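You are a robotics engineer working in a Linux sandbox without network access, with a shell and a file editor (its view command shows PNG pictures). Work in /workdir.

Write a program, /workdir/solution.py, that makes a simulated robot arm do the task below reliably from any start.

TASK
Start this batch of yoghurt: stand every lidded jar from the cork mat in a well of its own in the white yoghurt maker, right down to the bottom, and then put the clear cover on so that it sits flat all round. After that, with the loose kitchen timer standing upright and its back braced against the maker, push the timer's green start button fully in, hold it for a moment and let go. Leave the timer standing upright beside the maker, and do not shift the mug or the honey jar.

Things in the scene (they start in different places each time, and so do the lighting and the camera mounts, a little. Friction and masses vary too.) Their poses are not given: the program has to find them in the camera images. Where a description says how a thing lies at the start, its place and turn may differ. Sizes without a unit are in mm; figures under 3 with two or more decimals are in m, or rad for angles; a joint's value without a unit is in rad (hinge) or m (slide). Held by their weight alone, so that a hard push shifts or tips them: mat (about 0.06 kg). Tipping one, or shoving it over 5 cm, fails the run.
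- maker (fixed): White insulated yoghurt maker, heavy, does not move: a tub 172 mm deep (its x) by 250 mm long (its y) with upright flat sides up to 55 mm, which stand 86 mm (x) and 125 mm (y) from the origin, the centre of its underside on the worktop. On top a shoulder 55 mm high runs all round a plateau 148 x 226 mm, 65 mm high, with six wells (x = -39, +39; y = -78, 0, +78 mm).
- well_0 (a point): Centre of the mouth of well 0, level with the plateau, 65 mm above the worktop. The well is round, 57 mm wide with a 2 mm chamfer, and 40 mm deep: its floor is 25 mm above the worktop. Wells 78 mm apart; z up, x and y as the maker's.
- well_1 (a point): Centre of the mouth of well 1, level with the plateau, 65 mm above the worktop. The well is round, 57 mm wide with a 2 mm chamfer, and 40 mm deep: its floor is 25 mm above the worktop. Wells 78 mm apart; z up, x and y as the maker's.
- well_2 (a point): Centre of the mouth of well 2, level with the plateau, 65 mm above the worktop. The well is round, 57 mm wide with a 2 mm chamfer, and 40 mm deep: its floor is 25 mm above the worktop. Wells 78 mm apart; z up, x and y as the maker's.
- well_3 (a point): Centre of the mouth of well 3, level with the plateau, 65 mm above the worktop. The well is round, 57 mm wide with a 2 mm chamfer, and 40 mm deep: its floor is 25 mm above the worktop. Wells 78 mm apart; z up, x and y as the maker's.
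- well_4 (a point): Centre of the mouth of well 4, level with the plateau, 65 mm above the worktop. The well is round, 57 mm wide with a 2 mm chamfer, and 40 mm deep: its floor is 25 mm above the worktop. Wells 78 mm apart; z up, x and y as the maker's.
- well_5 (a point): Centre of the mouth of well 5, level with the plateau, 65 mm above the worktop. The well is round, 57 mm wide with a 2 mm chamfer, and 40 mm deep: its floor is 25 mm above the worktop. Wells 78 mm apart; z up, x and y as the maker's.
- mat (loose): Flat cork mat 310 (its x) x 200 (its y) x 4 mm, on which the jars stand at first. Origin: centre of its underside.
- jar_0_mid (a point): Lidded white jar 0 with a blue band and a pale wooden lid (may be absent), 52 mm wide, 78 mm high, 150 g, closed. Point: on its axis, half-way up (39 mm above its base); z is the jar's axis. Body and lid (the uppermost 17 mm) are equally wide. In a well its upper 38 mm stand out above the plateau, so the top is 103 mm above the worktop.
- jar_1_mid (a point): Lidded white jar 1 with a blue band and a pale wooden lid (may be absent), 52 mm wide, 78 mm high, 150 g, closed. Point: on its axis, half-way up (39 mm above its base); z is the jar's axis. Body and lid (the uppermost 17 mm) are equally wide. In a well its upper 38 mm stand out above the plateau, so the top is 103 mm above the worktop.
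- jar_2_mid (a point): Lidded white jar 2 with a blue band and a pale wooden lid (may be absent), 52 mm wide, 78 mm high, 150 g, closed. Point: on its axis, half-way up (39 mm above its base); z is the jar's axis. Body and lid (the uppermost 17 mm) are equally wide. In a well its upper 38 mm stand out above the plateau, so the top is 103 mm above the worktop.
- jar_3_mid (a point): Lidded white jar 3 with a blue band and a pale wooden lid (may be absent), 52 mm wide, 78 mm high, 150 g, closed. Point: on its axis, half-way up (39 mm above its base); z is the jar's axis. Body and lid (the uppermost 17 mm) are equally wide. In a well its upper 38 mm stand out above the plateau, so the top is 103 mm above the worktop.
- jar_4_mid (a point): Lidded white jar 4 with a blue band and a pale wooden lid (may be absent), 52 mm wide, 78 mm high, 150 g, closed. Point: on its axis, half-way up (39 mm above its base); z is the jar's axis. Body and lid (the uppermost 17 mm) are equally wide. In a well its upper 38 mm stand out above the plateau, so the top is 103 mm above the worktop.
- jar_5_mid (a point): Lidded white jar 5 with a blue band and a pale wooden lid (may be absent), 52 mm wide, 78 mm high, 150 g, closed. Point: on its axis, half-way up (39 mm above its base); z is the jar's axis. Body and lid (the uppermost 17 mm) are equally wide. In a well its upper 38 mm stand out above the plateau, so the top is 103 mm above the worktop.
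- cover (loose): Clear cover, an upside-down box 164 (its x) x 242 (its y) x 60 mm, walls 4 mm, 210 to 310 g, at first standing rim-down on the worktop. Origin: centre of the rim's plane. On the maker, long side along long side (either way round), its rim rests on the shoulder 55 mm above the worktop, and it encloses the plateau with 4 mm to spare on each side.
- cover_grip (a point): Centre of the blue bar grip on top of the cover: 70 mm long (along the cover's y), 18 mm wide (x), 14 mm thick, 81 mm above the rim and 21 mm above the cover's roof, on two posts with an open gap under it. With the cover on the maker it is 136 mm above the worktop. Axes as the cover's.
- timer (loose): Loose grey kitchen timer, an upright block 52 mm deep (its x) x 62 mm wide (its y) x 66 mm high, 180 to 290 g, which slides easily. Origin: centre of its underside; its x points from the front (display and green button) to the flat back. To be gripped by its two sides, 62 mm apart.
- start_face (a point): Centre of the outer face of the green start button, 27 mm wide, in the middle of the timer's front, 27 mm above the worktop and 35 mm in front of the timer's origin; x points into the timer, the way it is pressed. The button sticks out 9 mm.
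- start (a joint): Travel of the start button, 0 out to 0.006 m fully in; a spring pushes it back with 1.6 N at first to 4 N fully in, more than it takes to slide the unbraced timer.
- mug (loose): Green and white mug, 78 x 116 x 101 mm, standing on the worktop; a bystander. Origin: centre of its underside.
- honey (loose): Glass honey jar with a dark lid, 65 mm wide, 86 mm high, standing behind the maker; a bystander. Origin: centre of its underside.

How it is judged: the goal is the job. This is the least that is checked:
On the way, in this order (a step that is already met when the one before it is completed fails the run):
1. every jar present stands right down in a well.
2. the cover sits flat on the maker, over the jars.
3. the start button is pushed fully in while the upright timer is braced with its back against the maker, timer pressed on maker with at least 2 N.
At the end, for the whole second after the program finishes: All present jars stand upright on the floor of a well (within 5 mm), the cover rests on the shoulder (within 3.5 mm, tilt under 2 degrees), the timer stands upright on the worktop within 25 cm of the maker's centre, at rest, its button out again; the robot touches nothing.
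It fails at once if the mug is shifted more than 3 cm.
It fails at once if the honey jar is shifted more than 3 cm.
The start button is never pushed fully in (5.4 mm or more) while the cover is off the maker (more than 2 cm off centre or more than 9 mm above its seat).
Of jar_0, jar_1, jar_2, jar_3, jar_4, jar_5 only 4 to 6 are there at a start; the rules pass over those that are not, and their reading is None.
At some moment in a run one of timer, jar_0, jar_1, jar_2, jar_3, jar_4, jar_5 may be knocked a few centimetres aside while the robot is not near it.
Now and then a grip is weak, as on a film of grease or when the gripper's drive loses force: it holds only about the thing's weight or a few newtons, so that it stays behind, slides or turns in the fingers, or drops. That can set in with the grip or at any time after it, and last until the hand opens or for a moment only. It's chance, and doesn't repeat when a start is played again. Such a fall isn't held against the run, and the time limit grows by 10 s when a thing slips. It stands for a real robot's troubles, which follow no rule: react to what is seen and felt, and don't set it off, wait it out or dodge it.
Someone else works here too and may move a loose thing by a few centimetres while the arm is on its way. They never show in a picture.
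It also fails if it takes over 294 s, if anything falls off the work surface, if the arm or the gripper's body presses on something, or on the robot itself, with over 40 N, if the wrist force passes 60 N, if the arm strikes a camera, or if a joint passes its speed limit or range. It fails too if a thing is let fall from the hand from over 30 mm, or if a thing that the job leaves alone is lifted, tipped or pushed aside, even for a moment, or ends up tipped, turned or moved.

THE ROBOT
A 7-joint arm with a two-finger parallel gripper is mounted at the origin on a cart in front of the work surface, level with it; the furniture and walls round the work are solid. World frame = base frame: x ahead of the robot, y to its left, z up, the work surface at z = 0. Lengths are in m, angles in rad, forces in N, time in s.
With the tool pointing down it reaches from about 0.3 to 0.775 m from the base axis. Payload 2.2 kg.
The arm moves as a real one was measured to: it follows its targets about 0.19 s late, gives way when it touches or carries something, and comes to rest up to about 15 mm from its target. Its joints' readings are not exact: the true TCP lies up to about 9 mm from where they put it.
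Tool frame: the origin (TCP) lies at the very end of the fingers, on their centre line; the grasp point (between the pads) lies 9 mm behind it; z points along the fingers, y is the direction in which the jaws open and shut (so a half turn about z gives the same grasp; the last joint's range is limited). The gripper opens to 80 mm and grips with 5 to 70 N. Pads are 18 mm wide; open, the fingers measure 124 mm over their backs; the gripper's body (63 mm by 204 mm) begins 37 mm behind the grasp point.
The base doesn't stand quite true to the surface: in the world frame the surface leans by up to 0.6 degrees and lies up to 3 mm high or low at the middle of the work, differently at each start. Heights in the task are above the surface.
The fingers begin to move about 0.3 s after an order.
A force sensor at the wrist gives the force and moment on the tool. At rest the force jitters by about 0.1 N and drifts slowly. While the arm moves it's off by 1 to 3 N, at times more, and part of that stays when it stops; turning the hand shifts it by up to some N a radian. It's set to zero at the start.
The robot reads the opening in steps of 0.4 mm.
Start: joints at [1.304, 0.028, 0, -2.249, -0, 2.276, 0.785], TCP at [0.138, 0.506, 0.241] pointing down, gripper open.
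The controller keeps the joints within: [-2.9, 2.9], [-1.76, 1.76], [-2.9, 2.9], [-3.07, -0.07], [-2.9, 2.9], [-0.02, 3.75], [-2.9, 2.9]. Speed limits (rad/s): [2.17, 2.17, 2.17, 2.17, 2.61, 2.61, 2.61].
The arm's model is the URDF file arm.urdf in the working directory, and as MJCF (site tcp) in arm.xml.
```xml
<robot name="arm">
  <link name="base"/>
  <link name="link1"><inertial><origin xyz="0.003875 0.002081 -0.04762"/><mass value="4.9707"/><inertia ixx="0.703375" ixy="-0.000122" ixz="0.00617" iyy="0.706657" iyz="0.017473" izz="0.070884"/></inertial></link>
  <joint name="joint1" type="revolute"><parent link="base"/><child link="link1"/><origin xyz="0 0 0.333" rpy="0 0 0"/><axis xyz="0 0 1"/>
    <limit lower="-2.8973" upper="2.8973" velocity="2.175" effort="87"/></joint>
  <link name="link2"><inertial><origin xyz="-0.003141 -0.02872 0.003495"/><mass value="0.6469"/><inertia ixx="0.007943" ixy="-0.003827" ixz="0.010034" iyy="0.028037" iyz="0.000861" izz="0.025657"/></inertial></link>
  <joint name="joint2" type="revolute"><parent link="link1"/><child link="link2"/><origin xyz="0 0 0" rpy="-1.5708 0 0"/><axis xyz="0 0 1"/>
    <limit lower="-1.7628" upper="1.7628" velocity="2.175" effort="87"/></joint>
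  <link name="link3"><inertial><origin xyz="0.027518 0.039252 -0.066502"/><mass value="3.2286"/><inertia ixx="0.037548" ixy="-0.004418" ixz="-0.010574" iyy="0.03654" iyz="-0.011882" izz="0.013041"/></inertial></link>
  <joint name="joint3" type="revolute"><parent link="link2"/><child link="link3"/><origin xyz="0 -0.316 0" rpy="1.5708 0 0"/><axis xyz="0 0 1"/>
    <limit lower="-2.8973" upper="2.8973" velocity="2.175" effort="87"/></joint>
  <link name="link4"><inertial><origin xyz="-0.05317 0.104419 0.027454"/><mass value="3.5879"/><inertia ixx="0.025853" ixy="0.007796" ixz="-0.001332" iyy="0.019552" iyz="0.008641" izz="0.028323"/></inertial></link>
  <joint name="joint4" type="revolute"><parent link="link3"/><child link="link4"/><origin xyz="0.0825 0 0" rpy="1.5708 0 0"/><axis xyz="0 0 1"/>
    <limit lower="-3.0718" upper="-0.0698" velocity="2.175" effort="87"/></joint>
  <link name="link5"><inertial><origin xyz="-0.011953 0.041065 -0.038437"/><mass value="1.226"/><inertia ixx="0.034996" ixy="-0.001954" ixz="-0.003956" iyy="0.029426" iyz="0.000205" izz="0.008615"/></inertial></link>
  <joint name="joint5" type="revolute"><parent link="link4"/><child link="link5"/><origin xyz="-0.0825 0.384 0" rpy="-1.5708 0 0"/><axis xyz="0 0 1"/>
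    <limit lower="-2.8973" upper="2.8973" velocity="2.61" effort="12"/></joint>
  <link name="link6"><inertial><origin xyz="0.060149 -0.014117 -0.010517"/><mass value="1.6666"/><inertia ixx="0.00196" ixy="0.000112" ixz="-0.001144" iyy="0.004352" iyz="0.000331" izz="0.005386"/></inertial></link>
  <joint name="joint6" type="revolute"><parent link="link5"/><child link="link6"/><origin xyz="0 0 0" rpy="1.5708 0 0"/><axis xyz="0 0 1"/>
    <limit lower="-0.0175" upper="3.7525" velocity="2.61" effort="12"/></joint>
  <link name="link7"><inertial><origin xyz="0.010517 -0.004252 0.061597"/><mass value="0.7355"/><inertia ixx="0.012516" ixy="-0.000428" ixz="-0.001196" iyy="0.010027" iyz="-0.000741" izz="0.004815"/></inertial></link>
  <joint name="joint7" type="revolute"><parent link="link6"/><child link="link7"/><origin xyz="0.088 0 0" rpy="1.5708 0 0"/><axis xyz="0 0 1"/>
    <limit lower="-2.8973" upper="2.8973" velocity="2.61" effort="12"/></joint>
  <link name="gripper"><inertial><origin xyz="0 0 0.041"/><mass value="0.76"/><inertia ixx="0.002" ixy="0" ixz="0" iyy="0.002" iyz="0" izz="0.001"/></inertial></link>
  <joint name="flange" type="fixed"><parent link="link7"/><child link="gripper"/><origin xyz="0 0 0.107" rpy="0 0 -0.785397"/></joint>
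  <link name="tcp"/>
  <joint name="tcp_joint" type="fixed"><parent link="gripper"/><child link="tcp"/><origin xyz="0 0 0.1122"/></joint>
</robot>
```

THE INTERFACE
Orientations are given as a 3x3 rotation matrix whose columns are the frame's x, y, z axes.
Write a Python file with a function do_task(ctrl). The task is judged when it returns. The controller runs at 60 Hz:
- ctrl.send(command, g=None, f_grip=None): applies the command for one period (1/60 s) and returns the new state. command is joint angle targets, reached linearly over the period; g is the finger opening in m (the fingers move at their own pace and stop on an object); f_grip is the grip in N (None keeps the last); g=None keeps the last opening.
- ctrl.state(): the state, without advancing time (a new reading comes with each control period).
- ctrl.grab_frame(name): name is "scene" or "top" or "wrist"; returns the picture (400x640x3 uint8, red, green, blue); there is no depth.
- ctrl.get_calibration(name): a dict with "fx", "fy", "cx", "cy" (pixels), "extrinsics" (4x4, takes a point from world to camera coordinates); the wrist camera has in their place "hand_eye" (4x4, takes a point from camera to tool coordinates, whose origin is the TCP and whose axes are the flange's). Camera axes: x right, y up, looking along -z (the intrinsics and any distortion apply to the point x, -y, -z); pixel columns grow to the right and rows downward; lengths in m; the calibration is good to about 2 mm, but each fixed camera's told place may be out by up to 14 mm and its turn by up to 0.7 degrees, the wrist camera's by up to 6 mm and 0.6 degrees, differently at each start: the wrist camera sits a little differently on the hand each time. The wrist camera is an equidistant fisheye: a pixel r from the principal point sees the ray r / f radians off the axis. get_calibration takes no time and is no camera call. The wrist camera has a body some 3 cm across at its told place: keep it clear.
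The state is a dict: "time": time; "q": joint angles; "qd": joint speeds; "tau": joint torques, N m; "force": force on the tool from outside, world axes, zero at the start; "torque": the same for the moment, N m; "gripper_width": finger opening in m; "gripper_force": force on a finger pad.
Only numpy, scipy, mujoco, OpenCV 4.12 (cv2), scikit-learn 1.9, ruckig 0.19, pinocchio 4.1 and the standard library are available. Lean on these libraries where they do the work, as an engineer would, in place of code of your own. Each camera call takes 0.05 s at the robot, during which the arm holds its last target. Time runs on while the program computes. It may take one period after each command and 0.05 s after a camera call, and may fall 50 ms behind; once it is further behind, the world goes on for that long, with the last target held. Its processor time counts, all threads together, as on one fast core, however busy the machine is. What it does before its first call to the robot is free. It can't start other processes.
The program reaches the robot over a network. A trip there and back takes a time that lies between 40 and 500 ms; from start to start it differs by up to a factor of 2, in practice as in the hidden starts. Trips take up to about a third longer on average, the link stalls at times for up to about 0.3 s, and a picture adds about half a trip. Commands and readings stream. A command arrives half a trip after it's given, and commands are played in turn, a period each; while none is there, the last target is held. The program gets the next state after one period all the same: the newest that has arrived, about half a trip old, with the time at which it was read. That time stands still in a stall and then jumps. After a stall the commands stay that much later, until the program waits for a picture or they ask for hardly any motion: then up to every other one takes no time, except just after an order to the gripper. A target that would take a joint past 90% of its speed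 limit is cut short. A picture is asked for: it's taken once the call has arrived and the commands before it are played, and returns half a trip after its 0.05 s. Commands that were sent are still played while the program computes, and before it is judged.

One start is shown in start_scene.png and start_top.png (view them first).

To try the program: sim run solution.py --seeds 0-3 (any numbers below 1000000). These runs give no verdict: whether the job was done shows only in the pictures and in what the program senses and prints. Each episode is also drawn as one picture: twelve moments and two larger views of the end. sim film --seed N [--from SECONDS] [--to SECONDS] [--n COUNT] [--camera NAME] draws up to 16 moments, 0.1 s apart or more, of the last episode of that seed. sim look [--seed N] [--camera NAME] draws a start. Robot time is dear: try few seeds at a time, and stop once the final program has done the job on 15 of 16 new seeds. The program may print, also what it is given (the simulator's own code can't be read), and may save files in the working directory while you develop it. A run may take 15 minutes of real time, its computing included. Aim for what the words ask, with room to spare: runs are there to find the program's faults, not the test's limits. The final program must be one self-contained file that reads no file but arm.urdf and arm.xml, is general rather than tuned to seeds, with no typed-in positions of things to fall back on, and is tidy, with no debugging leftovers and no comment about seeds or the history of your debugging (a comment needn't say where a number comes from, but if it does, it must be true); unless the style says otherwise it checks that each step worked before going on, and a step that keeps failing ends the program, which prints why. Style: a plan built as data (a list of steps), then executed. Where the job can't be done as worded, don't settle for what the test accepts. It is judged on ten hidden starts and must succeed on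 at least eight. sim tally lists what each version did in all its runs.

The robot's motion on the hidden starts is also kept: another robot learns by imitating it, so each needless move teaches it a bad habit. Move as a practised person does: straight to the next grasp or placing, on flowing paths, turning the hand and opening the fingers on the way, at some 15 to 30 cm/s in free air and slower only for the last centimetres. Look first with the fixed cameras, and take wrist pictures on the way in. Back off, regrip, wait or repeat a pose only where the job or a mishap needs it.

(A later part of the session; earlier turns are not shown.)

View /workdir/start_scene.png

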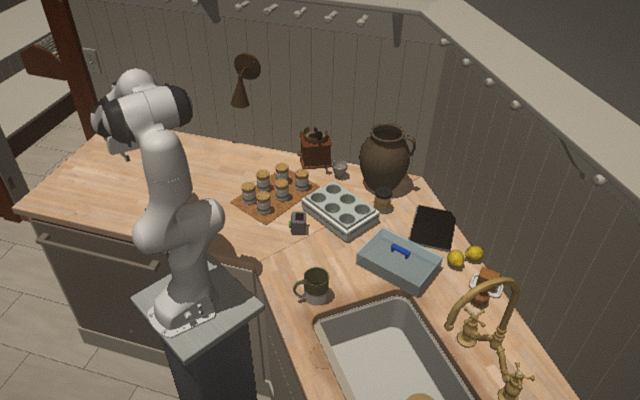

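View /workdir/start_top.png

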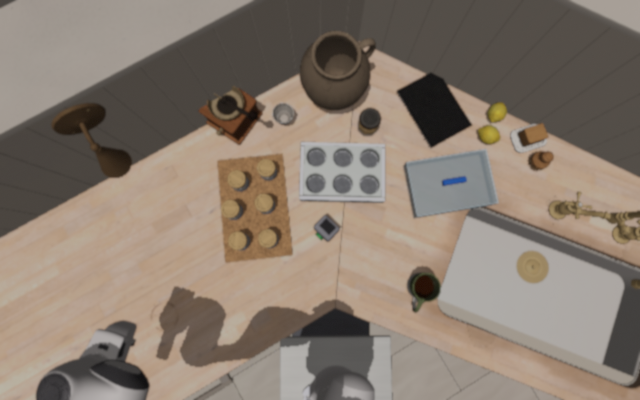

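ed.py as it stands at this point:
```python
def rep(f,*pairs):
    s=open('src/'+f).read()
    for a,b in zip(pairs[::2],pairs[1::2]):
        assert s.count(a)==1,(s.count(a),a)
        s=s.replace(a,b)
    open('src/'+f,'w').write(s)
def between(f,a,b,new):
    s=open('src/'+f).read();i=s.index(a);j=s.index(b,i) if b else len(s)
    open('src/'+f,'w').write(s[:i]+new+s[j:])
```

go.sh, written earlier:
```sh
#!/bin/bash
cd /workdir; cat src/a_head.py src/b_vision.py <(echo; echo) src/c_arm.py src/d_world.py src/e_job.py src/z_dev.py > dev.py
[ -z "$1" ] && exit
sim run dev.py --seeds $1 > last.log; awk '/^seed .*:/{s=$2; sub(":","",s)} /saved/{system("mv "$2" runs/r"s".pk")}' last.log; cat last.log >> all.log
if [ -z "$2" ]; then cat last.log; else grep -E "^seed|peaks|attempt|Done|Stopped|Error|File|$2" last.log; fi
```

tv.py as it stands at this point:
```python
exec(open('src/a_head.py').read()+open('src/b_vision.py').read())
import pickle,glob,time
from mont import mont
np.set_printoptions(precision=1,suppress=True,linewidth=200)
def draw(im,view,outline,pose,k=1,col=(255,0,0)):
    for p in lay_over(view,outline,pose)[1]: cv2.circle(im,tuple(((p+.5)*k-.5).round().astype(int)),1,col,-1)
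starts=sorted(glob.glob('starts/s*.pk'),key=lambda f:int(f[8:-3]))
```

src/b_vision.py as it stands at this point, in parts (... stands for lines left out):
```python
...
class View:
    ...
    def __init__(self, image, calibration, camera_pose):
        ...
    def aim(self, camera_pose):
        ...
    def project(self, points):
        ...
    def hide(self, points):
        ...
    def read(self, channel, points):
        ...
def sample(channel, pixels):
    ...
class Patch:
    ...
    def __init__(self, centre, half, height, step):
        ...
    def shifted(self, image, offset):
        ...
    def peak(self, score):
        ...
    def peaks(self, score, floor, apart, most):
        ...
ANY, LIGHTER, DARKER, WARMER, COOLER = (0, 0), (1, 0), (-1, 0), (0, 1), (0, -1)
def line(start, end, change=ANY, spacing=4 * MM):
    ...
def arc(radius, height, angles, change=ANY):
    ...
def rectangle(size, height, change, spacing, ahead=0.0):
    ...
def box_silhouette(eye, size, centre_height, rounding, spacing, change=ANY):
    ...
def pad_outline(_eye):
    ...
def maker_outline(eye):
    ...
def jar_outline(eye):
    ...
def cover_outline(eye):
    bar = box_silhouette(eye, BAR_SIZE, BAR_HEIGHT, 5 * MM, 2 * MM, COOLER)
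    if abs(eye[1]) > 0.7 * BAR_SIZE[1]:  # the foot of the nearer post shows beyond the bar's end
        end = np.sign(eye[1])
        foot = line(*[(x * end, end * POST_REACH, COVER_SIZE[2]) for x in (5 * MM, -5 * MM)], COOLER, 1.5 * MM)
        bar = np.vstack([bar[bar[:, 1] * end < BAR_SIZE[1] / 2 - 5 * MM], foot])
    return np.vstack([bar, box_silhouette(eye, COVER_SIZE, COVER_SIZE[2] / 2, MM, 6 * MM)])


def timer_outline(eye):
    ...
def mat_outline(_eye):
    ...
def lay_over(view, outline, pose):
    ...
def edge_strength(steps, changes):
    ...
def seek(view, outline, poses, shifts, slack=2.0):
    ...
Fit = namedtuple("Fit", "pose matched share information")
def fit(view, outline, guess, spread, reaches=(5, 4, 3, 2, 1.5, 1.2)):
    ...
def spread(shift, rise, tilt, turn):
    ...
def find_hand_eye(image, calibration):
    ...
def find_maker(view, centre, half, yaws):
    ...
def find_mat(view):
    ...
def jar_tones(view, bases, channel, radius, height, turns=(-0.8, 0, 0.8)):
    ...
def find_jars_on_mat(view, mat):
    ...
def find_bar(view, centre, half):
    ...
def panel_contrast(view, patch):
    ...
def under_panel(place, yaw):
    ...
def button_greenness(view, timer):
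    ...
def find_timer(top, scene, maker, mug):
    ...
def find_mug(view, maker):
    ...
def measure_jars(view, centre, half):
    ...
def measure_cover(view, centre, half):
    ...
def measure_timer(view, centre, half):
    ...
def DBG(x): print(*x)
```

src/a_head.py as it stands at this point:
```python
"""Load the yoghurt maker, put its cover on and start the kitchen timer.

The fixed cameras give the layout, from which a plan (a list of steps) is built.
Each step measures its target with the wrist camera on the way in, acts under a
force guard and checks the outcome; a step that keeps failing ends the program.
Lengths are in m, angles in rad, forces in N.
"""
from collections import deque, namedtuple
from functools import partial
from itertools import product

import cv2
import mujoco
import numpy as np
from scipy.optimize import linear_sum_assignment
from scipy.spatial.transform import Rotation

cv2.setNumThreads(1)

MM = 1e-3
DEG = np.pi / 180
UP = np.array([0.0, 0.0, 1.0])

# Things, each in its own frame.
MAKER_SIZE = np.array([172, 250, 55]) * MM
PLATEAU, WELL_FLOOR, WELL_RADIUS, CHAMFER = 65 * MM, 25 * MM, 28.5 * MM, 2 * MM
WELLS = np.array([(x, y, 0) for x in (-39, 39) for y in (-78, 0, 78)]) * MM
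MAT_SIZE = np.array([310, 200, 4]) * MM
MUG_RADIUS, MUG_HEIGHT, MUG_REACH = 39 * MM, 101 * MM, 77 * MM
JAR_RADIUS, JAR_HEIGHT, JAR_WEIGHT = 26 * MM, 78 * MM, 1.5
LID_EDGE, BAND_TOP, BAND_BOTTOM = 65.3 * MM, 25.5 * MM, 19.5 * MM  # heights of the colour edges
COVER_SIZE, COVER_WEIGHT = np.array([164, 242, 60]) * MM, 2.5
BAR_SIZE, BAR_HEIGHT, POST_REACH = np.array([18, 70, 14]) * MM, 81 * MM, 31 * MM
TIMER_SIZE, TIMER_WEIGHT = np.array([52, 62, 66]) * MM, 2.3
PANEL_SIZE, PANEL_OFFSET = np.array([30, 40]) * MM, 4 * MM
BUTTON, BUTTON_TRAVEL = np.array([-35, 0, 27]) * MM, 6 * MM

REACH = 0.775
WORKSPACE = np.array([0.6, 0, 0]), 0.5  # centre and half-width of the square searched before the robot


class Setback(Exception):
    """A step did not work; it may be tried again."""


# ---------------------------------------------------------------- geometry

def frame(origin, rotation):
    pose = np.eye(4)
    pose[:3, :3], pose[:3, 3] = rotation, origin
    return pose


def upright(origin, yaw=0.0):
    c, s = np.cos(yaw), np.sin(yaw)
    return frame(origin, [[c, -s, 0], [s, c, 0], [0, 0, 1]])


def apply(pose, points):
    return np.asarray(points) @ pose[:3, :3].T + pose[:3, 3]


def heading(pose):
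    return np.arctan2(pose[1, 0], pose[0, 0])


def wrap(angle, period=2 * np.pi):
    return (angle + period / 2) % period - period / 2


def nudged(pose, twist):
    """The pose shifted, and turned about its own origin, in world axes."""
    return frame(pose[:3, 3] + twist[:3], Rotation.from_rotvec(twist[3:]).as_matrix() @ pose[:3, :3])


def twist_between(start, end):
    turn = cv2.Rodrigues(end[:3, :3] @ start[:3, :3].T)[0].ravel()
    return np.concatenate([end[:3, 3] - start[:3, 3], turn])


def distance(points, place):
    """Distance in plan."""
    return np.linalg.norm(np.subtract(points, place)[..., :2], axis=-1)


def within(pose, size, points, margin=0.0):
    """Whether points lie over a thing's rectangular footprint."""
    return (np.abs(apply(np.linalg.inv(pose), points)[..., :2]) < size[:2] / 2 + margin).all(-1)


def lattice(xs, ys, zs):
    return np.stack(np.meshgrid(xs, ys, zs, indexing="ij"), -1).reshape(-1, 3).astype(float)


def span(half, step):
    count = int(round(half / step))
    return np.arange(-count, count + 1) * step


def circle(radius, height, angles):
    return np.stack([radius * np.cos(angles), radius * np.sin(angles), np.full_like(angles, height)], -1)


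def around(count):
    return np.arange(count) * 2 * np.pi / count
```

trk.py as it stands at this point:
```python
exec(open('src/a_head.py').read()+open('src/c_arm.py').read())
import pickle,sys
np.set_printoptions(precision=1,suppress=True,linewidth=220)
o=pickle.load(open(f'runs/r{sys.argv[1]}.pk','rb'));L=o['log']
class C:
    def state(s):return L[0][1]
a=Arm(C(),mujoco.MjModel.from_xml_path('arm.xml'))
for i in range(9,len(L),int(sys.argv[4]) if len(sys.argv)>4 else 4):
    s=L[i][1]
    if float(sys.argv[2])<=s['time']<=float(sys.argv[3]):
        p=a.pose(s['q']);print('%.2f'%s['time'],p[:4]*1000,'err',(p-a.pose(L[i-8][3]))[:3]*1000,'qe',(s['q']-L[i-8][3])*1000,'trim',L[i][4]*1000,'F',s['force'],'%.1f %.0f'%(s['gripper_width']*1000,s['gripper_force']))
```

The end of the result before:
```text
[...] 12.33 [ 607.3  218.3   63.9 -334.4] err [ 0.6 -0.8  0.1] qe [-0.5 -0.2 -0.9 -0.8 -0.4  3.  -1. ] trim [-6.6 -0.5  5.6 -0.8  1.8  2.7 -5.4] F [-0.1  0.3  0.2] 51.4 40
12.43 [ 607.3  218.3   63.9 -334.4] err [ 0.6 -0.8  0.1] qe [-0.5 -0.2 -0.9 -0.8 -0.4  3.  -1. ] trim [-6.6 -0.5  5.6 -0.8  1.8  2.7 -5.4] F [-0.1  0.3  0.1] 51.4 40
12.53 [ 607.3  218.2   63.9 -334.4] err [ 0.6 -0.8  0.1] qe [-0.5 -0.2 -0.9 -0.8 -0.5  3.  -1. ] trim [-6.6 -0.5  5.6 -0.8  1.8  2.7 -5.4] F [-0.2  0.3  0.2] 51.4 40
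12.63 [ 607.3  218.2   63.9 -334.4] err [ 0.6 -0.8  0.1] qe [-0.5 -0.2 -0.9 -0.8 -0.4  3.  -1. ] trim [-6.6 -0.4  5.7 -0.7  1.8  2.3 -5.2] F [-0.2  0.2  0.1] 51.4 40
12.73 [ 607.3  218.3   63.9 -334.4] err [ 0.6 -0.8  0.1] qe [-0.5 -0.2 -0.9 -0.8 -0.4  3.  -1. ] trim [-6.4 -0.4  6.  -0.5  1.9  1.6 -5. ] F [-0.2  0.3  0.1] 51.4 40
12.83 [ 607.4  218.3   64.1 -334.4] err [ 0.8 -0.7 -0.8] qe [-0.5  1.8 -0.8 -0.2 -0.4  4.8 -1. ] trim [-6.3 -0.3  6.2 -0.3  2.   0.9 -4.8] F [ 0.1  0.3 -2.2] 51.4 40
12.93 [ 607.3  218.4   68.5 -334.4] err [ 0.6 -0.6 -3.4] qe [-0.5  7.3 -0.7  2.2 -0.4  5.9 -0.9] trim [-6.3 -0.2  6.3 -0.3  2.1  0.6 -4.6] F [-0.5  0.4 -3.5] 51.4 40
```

```bash
cd /workdir && ./go.sh && cat > t7.py <<'E'
exec(open('ov.py').read())
ims=[]
o=pickle.load(open('runs/r32.pk','rb'));print([(f[0],round(f[2]['time'],1)) for f in o['fr']])
for t,c in ((43.1,(.588,-.347,0)),(50.4,(.57,.028,.056)),(63.7,(.57,.028,.056)),(76.9,(.57,.028,.056))):
    v=load(32,t);v.im=(v.im/1.4)
    p=measure_cover(v,np.array(c),.12);ims.append(over(v,cover_outline,[p]))
mont(ims,cols=2)
E
python t7.py
```

View /workdir/m.png

```text
[('wrist', 0.1), ('top', 0.2), ('scene', 0.3), ('wrist', 2.6), ('wrist', 5.8), ('wrist', 10.6), ('wrist', 13.6), ('wrist', 17.8), ('wrist', 21.6), ('wrist', 26.2), ('wrist', 29.8), ('wrist', 34.8), ('wrist', 38.0), ('top', 42.9), ('wrist', 43.1), ('wrist', 47.0), ('wrist', 50.5), ('wrist', 51.2), ('wrist', 53.7), ('wrist', 57.2), ('wrist', 57.9), ('wrist', 60.4), ('wrist', 63.8), ('wrist', 64.6), ('wrist', 67.1), ('wrist', 70.5), ('wrist', 71.2), ('wrist', 73.7), ('wrist', 77.0), ('wrist', 78.8), ('wrist', 82.8), ('wrist', 86.5), ('wrist', 89.1), ('wrist', 91.8), ('wrist', 96.0)]
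cover [ 584.2 -345.6   -4.7] [-0.4  2.4  4.2] 124 0.95
cover [567.2  28.5  50.8] [-0.2  2.2 -3.6] 113 0.93
cover [567.4  32.7  55.6] [-2.6  2.3 -3.7] 113 0.9
cover [569.7  34.8  51.5] [-0.3  0.6 -2.4] 82 0.65
```

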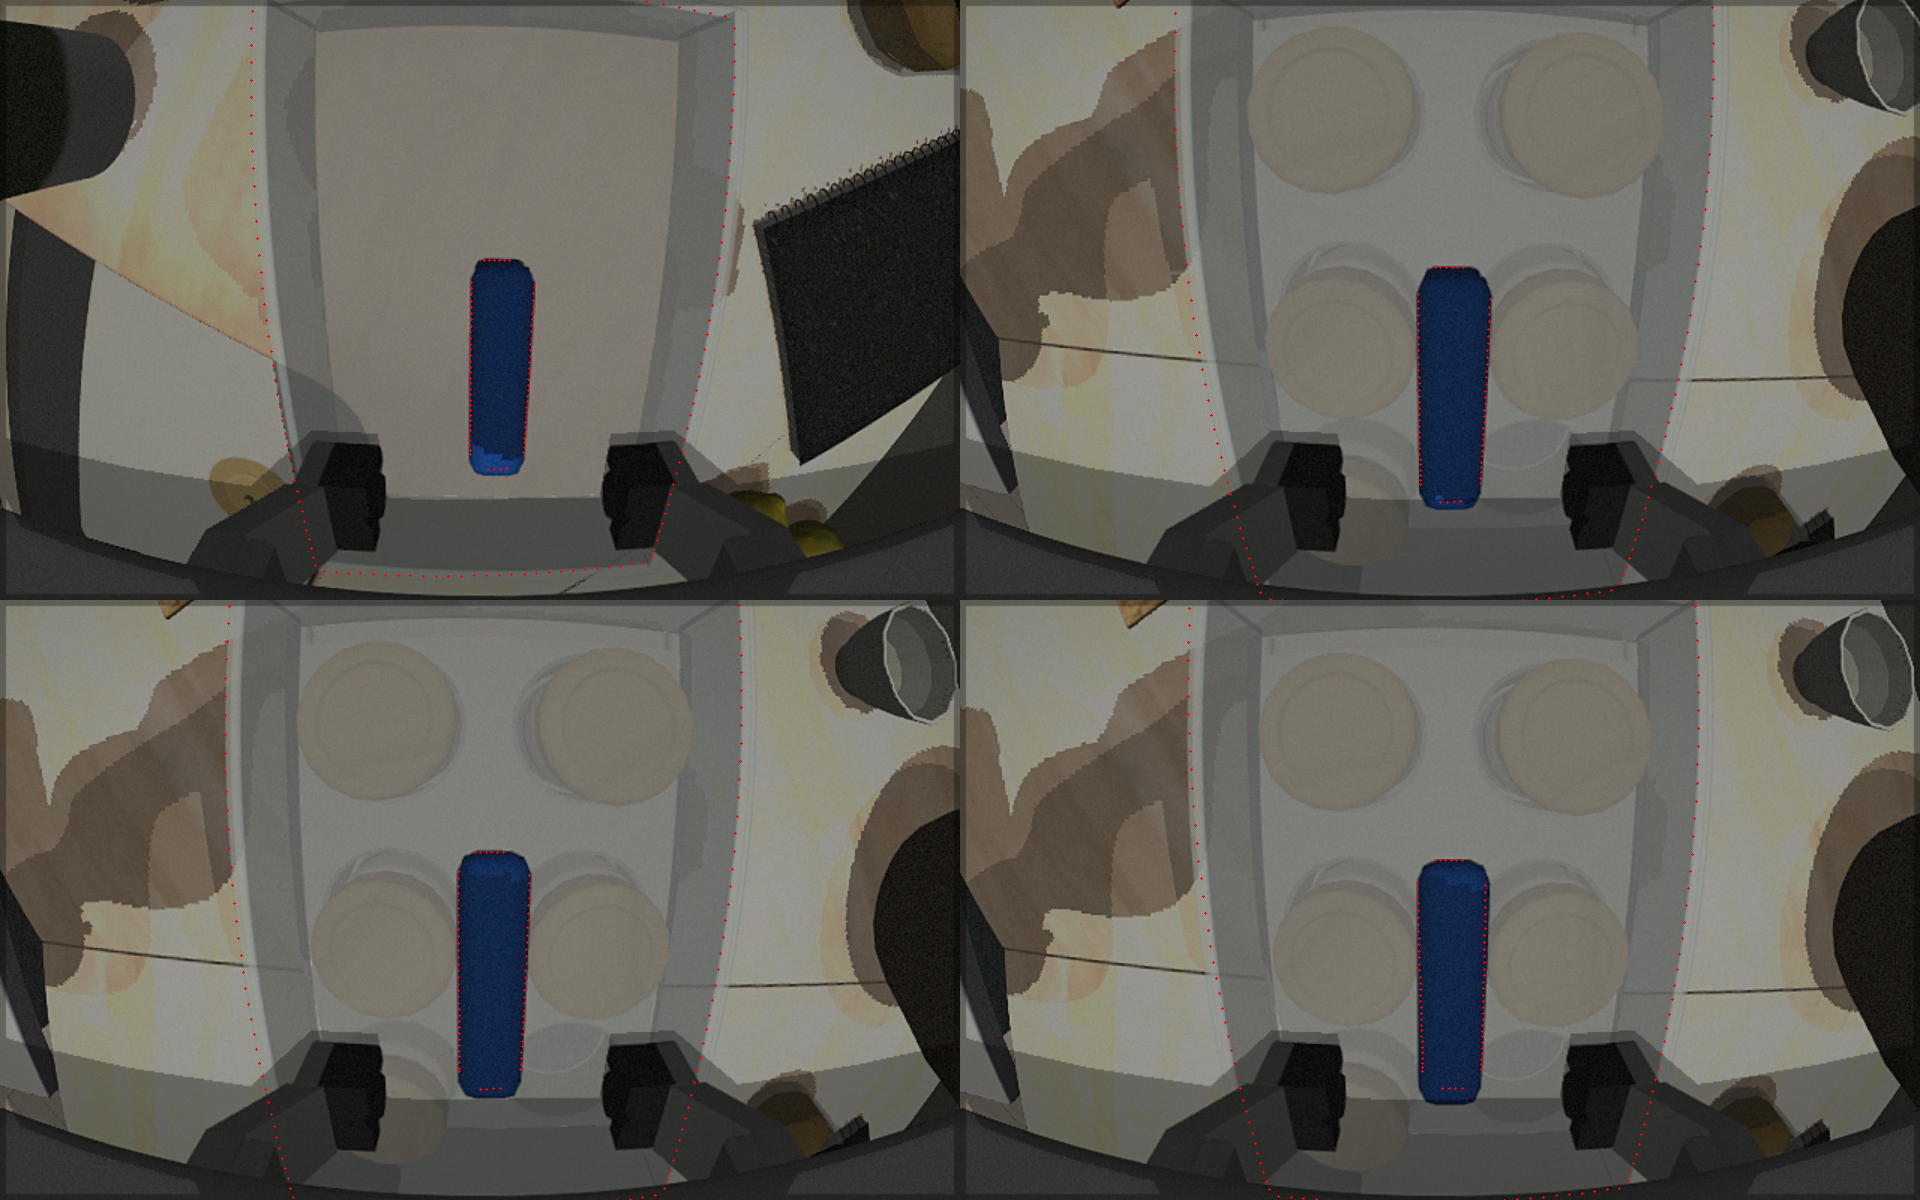

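```bash
cd /workdir && python - <<'E'
from ed import *
rep('b_vision.py',"""    return np.vstack([bar, box_silhouette(eye, COVER_SIZE, COVER_SIZE[2] / 2, MM, 6 * MM)])""",
"""    return np.vstack([bar, box_silhouette(eye, COVER_SIZE, COVER_SIZE[2] / 2, MM, 6 * MM),
                      rectangle(COVER_SIZE - 2 * COVER_WALL, COVER_SIZE[2] - COVER_WALL, DARKER, 6 * MM)])""")
rep('a_head.py',"COVER_SIZE, COVER_WEIGHT = np.array([164, 242, 60]) * MM, 2.5","COVER_SIZE, COVER_WALL, COVER_WEIGHT = np.array([164, 242, 60]) * MM, 4 * MM, 2.5")
E
./go.sh; cat > t7.py <<'E'
exec(open('ov.py').read())
ims=[]
for s,t,c in ((32,43.1,(.588,-.347,0)),(32,50.4,(.57,.028,.056)),(32,63.7,(.57,.028,.056)),(32,76.9,(.57,.028,.056)),(14,47.2,(.61,-.346,0)),(14,54.3,(.604,-.021,.055)),(23,53.8,(.52,-.26,0)),(23,62,(.668,-.066,.056)),(7,52,(.584,-.34,0)),(7,59.5,(.54,.093,.055))):
    v=load(s,t);v.im=(v.im/1.0)
    p=measure_cover(v,np.array(c),.12);ims.append(over(v,cover_outline,[p]))
mont([ims[i] for i in (0,1,4,5,6,7)],cols=2)
E
python t7.py
```

View /workdir/m.png

```text
cover [ 587.6 -343.6    0.6] [-0.2 -0.4  4.3] 154 0.83
cover [570.7  29.8  55.6] [-0.1 -0.3 -3.6] 146 0.85
cover [570.9  33.7  60.6] [-2.5 -0.2 -3.6] 144 0.83
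cover [570.7  34.1  60.6] [-2.5 -0.2 -3.6] 147 0.86
cover [ 610.3 -341.9   -0.1] [-0.3 -0.3 -6. ] 202 0.99
cover [604.4 -21.3  53.7] [-0.4 -0.4  7.8] 183 1.0
cover [ 524.5 -262.5    1.6] [ 0.  -0.1 76.6] 203 0.93
cover [670.1 -66.9  56.1] [-0.5 -0.5 -8.2] 178 0.99
cover [ 584.1 -339.5   -4. ] [ 0.2 -0.1  6.7] 188 0.99
cover [540.5  93.1  54.5] [ 0.3 -0.2 -5.6] 176 0.99
```

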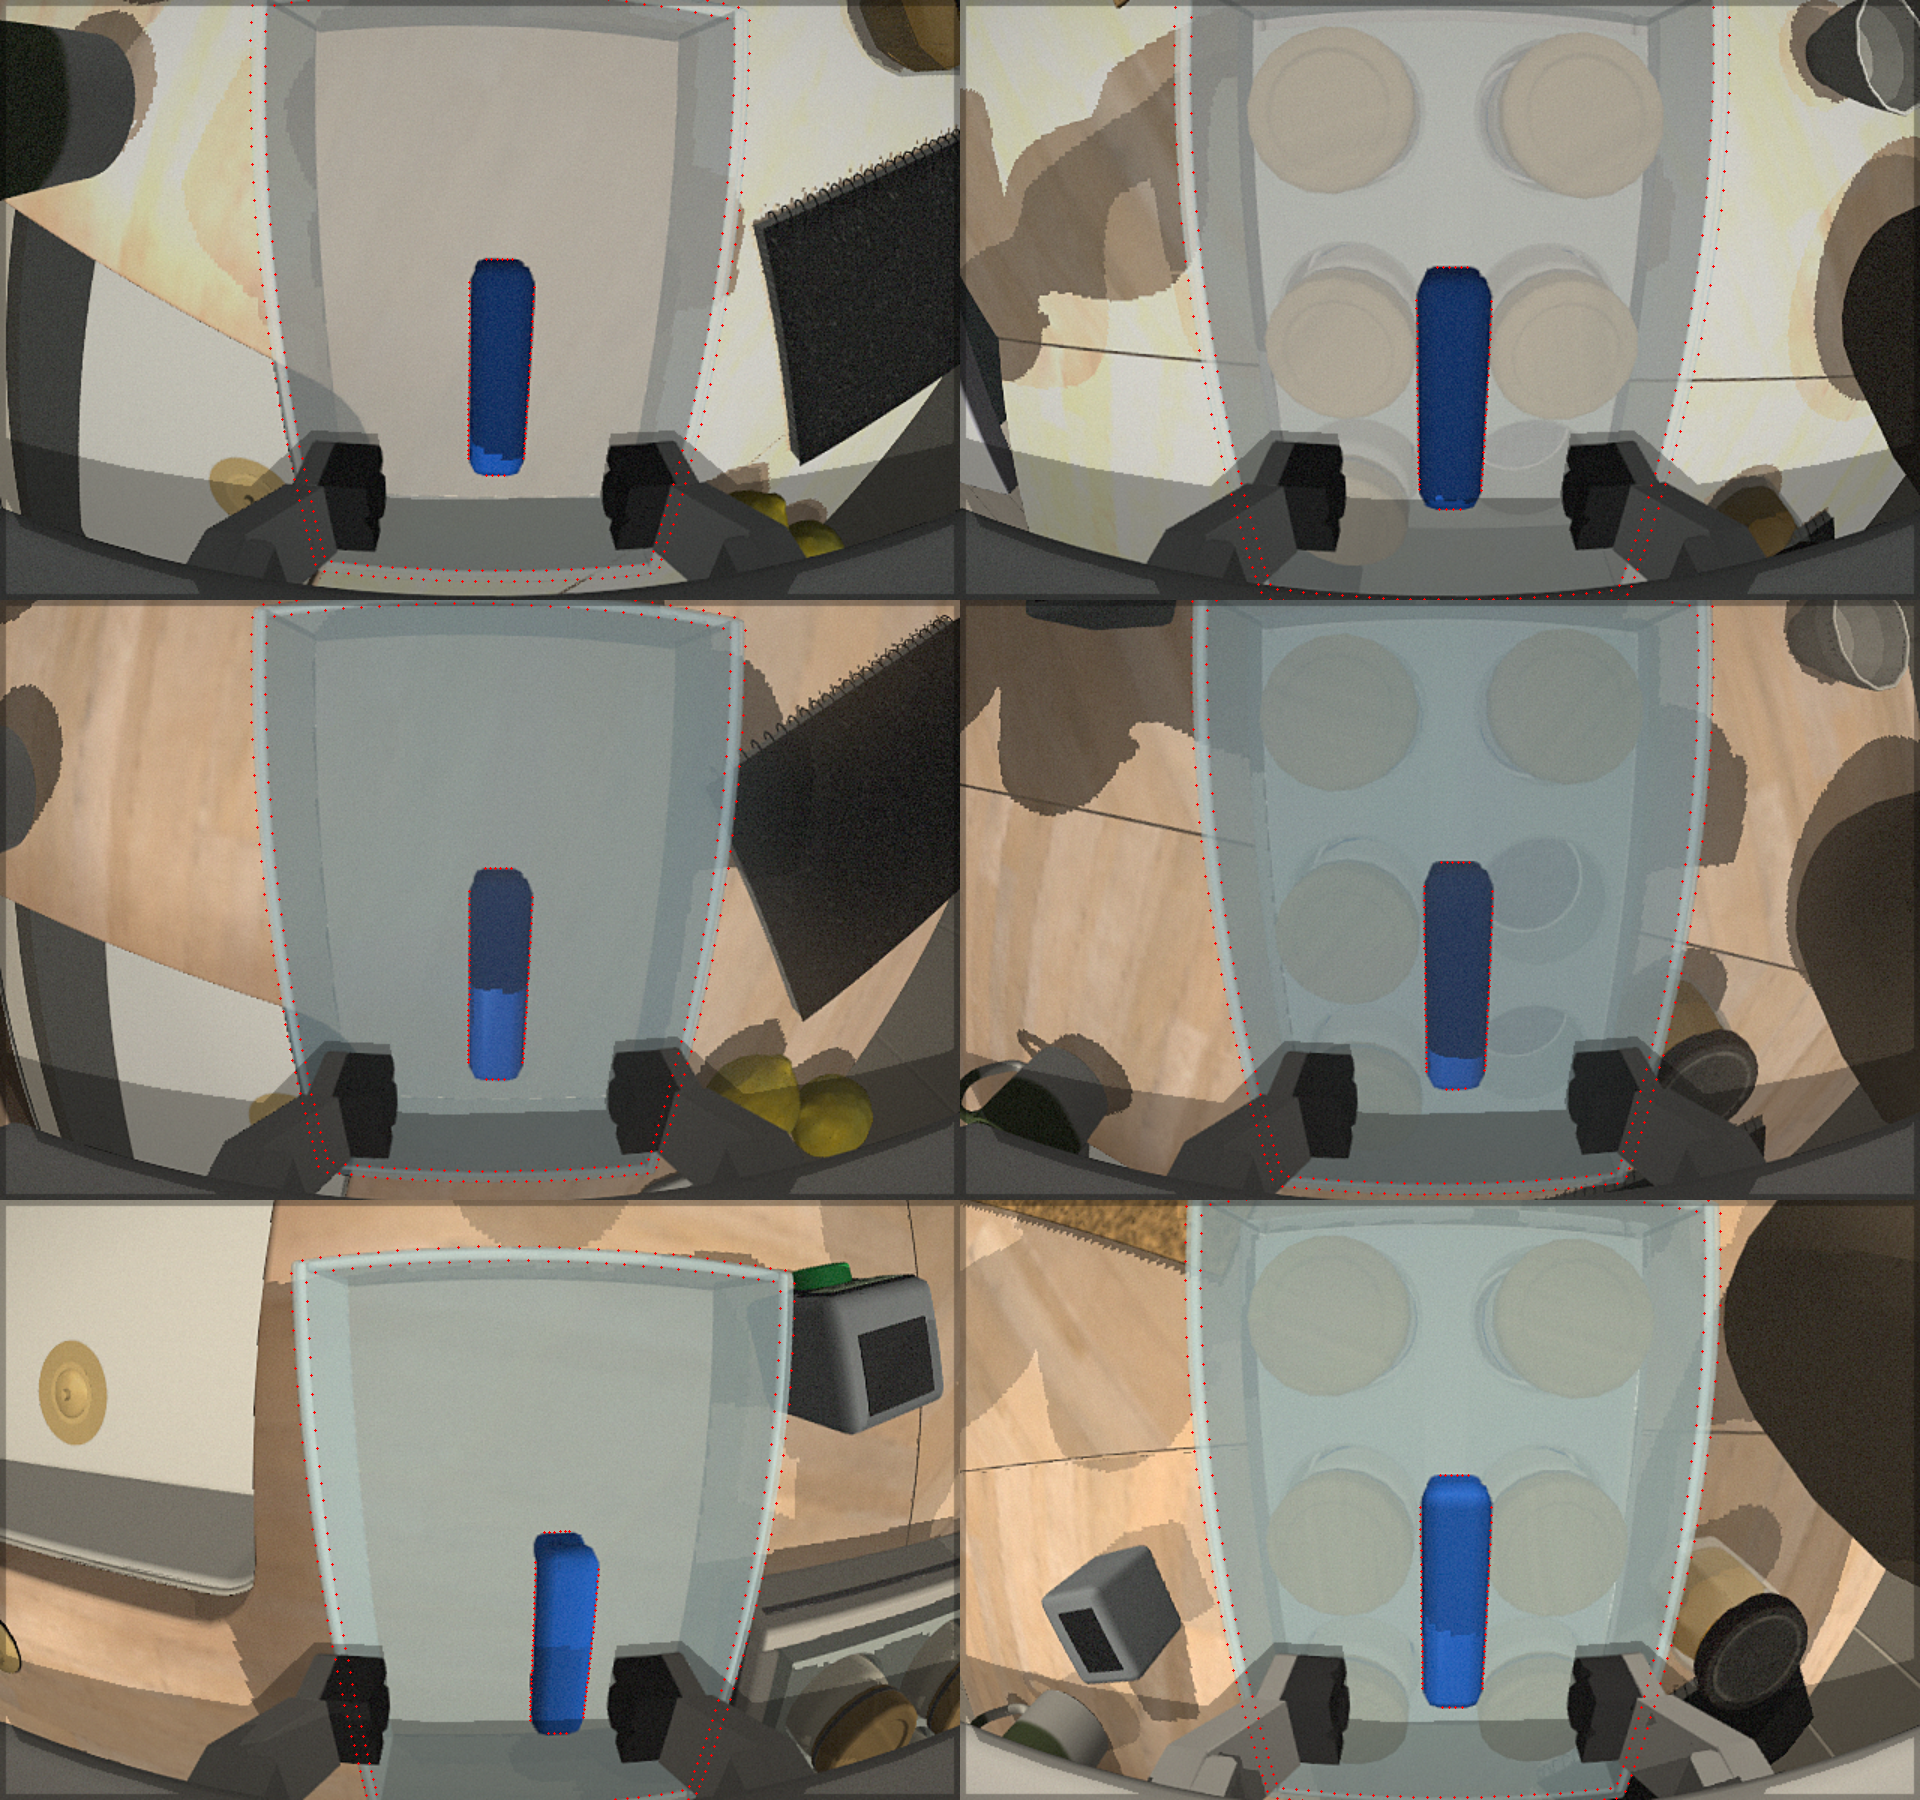

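```bash
cd /workdir && cat > weak.py <<'E'
import pickle,sys,numpy as np
exec(open('src/a_head.py').read()+open('src/c_arm.py').read())
for sd in sys.argv[1:]:
    L=pickle.load(open(f'runs/r{sd}.pk','rb'))['log']
    class C:
        def state(s):return L[0][1]
    a=Arm(C(),mujoco.MjModel.from_xml_path('arm.xml'))
    on=None;g=.08;full=False
    for i,l in enumerate(L):
        s=l[1]
        if l[2] is not None: g=l[2];full=False
        f=s['gripper_force']
        if g==0 and f>37: full=True; 
        if full and 1<f<33 and on is None: on=s;fs=[];tg=max(j for j in range(i) if L[j][2] is not None)
        if on is not None:
            fs.append(f)
            if f>37 or f<1 or not full:
                print(sd,'weak at %.2f (%.2f after order) for %.2f'%(on['time'],on['time']-L[tg][1]['time'],s['time']-on['time']),'f %.0f'%np.median(fs),'end %.0f'%f,'w %.0f'%(on['gripper_width']*1e3),(a.pose(on['q'])[:3]*1e3).round(),(a.pose(s['q'])[:3]*1e3).round());on=None;full=f>37
E
python weak.py 0 3 7 14 23 32; python trk.py 7 6.9 8.2 4 | cut -c1-40,150-; python trk.py 7 14.3 15.4 4| cut -c1-40,150-
```

```text
0 weak at 36.11 (2.92 after order) for 2.50 f 24 end 24 w 51 [597. -78. 147.] [ 613. -110.   84.]
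0 weak at 53.90 (0.82 after order) for 0.32 f 13 end 40 w 52 [307. 308.  66.] [315. 302.  80.]
7 weak at 7.25 (3.83 after order) for 0.15 f 14 end 40 w 52 [582.  86. 100.] [583.  86.  92.]
7 weak at 14.79 (0.87 after order) for 0.36 f 4 end 1 w 51 [563. 404.  68.] [562. 387.  90.]
14 weak at 5.34 (0.83 after order) for 0.43 f 18 end 0 w 51 [599. 245.  64.] [596. 228.  92.]
14 weak at 8.45 (0.83 after order) for 0.35 f 12 end 0 w 52 [604. 229.  64.] [608. 216.  92.]
32 weak at 59.82 (1.30 after order) for 0.08 f 21 end 40 w 17 [573.  19. 155.] [573.  19. 171.]
6.91 [ 581.6   87.4  118.  1998.6] err [3 -1.4] 51.4 40
6.97 [ 581.6   87.2  114.4 1998.8] err [  -0.5] 51.4 40
7.04 [ 581.7   87.   110.8 1998.9] err [6 -1. ] 51.4 40
7.11 [ 581.8   86.8  107.2 1999.1] err [5 -1.3] 51.4 40
7.17 [ 581.9   86.6  103.6 1999.3] err [3 -1.1] 51.4 40
7.25 [ 582.1   86.5   99.7 1999.6] err [  -1.3] 51.7 23
7.32 [ 582.3   86.4   96.2 1999.7] err [5 -1. ] 51.7 14
7.38 [ 582.5   86.3   93.  1999.8] err [6 -1.8] 51.7 13
7.45 [ 582.9   86.4   91.2 2000.1] err [2 -1. ] 51.4 40
7.52 [ 583.4   86.6   91.2 2000.4] err [4 -0.9] 51.4 40
7.58 [ 583.8   86.8   91.1 2000.7] err [2.5] 51.4 40
7.64 [ 583.9   86.9   91.2 2000.9] err [0.6] 51.4 40
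7.72 [ 584.    86.8   91.2 2000.9] err [1.3] 51.4 40
7.78 [ 584.    86.9   92.  2001. ] err [2.5] 51.4 40
7.85 [ 583.8   86.9   94.7 2000.9] err [5 -2.6] 51.4 40
7.91 [ 583.7   86.8   98.8 2000.8] err [5 -1.9] 51.4 40
7.98 [ 583.7   86.8  104.9 2000.8] err [  -0.5] 51.4 40
8.05 [ 583.6   86.8  109.  2000.7] err [4 -0.5] 51.4 40
8.12 [ 583.4   86.8  111.2 2000.7] err [1.1] 51.4 40
8.18 [ 583.3   86.8  111.7 2000.7] err [1.5] 51.4 40
14.34 [ 562.3  403.5   68.1 2011.4] err .  -1. ] 74.3 0
14.42 [ 562.4  403.5   67.8 2012. ] err .1 -0.2] 68.3 0
14.47 [ 562.6  403.7   68.1 2012.3] err .1 -0.1] 62.8 0
14.54 [ 562.7  403.8   68.2 2012.6] err -0.1] 56.1 0
14.61 [ 562.8  403.8   68.2 2012.8] err  0.7] 51.4 40
14.68 [ 562.8  403.8   68.2 2012.8] err  0.3] 51.4 40
14.75 [ 562.8  403.8   68.2 2012.8] err  0.3] 51.4 40
14.82 [ 562.8  403.9   68.2 2012.8] err -0.2] 51.7 13
14.88 [ 563.   404.    68.5 2013. ] err .  -0.6] 51.7 5
14.94 [ 563.4  404.2   69.6 2013.1] err .  -0.9] 51.7 4
15.02 [ 563.4  403.2   74.2 2013.3] err .3 -1.8] 51.7 4
15.08 [ 563.   398.1   81.4 2013.3] err  0. ] 51.7 4
15.15 [ 561.6  387.2   90.1 2013. ] err  0. ] 48.2 1
15.21 [ 560.1  373.7   97.5 2012.4] err .1 -0.3] 36.3 0
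15.22 [ 559.9  371.6   98.5 2012.3] err 1.  1.1 0.6] 34.8 0
15.35 [ 555.5  336.8  113.1 2011.2] err .2  0.8] 8.3 0
```

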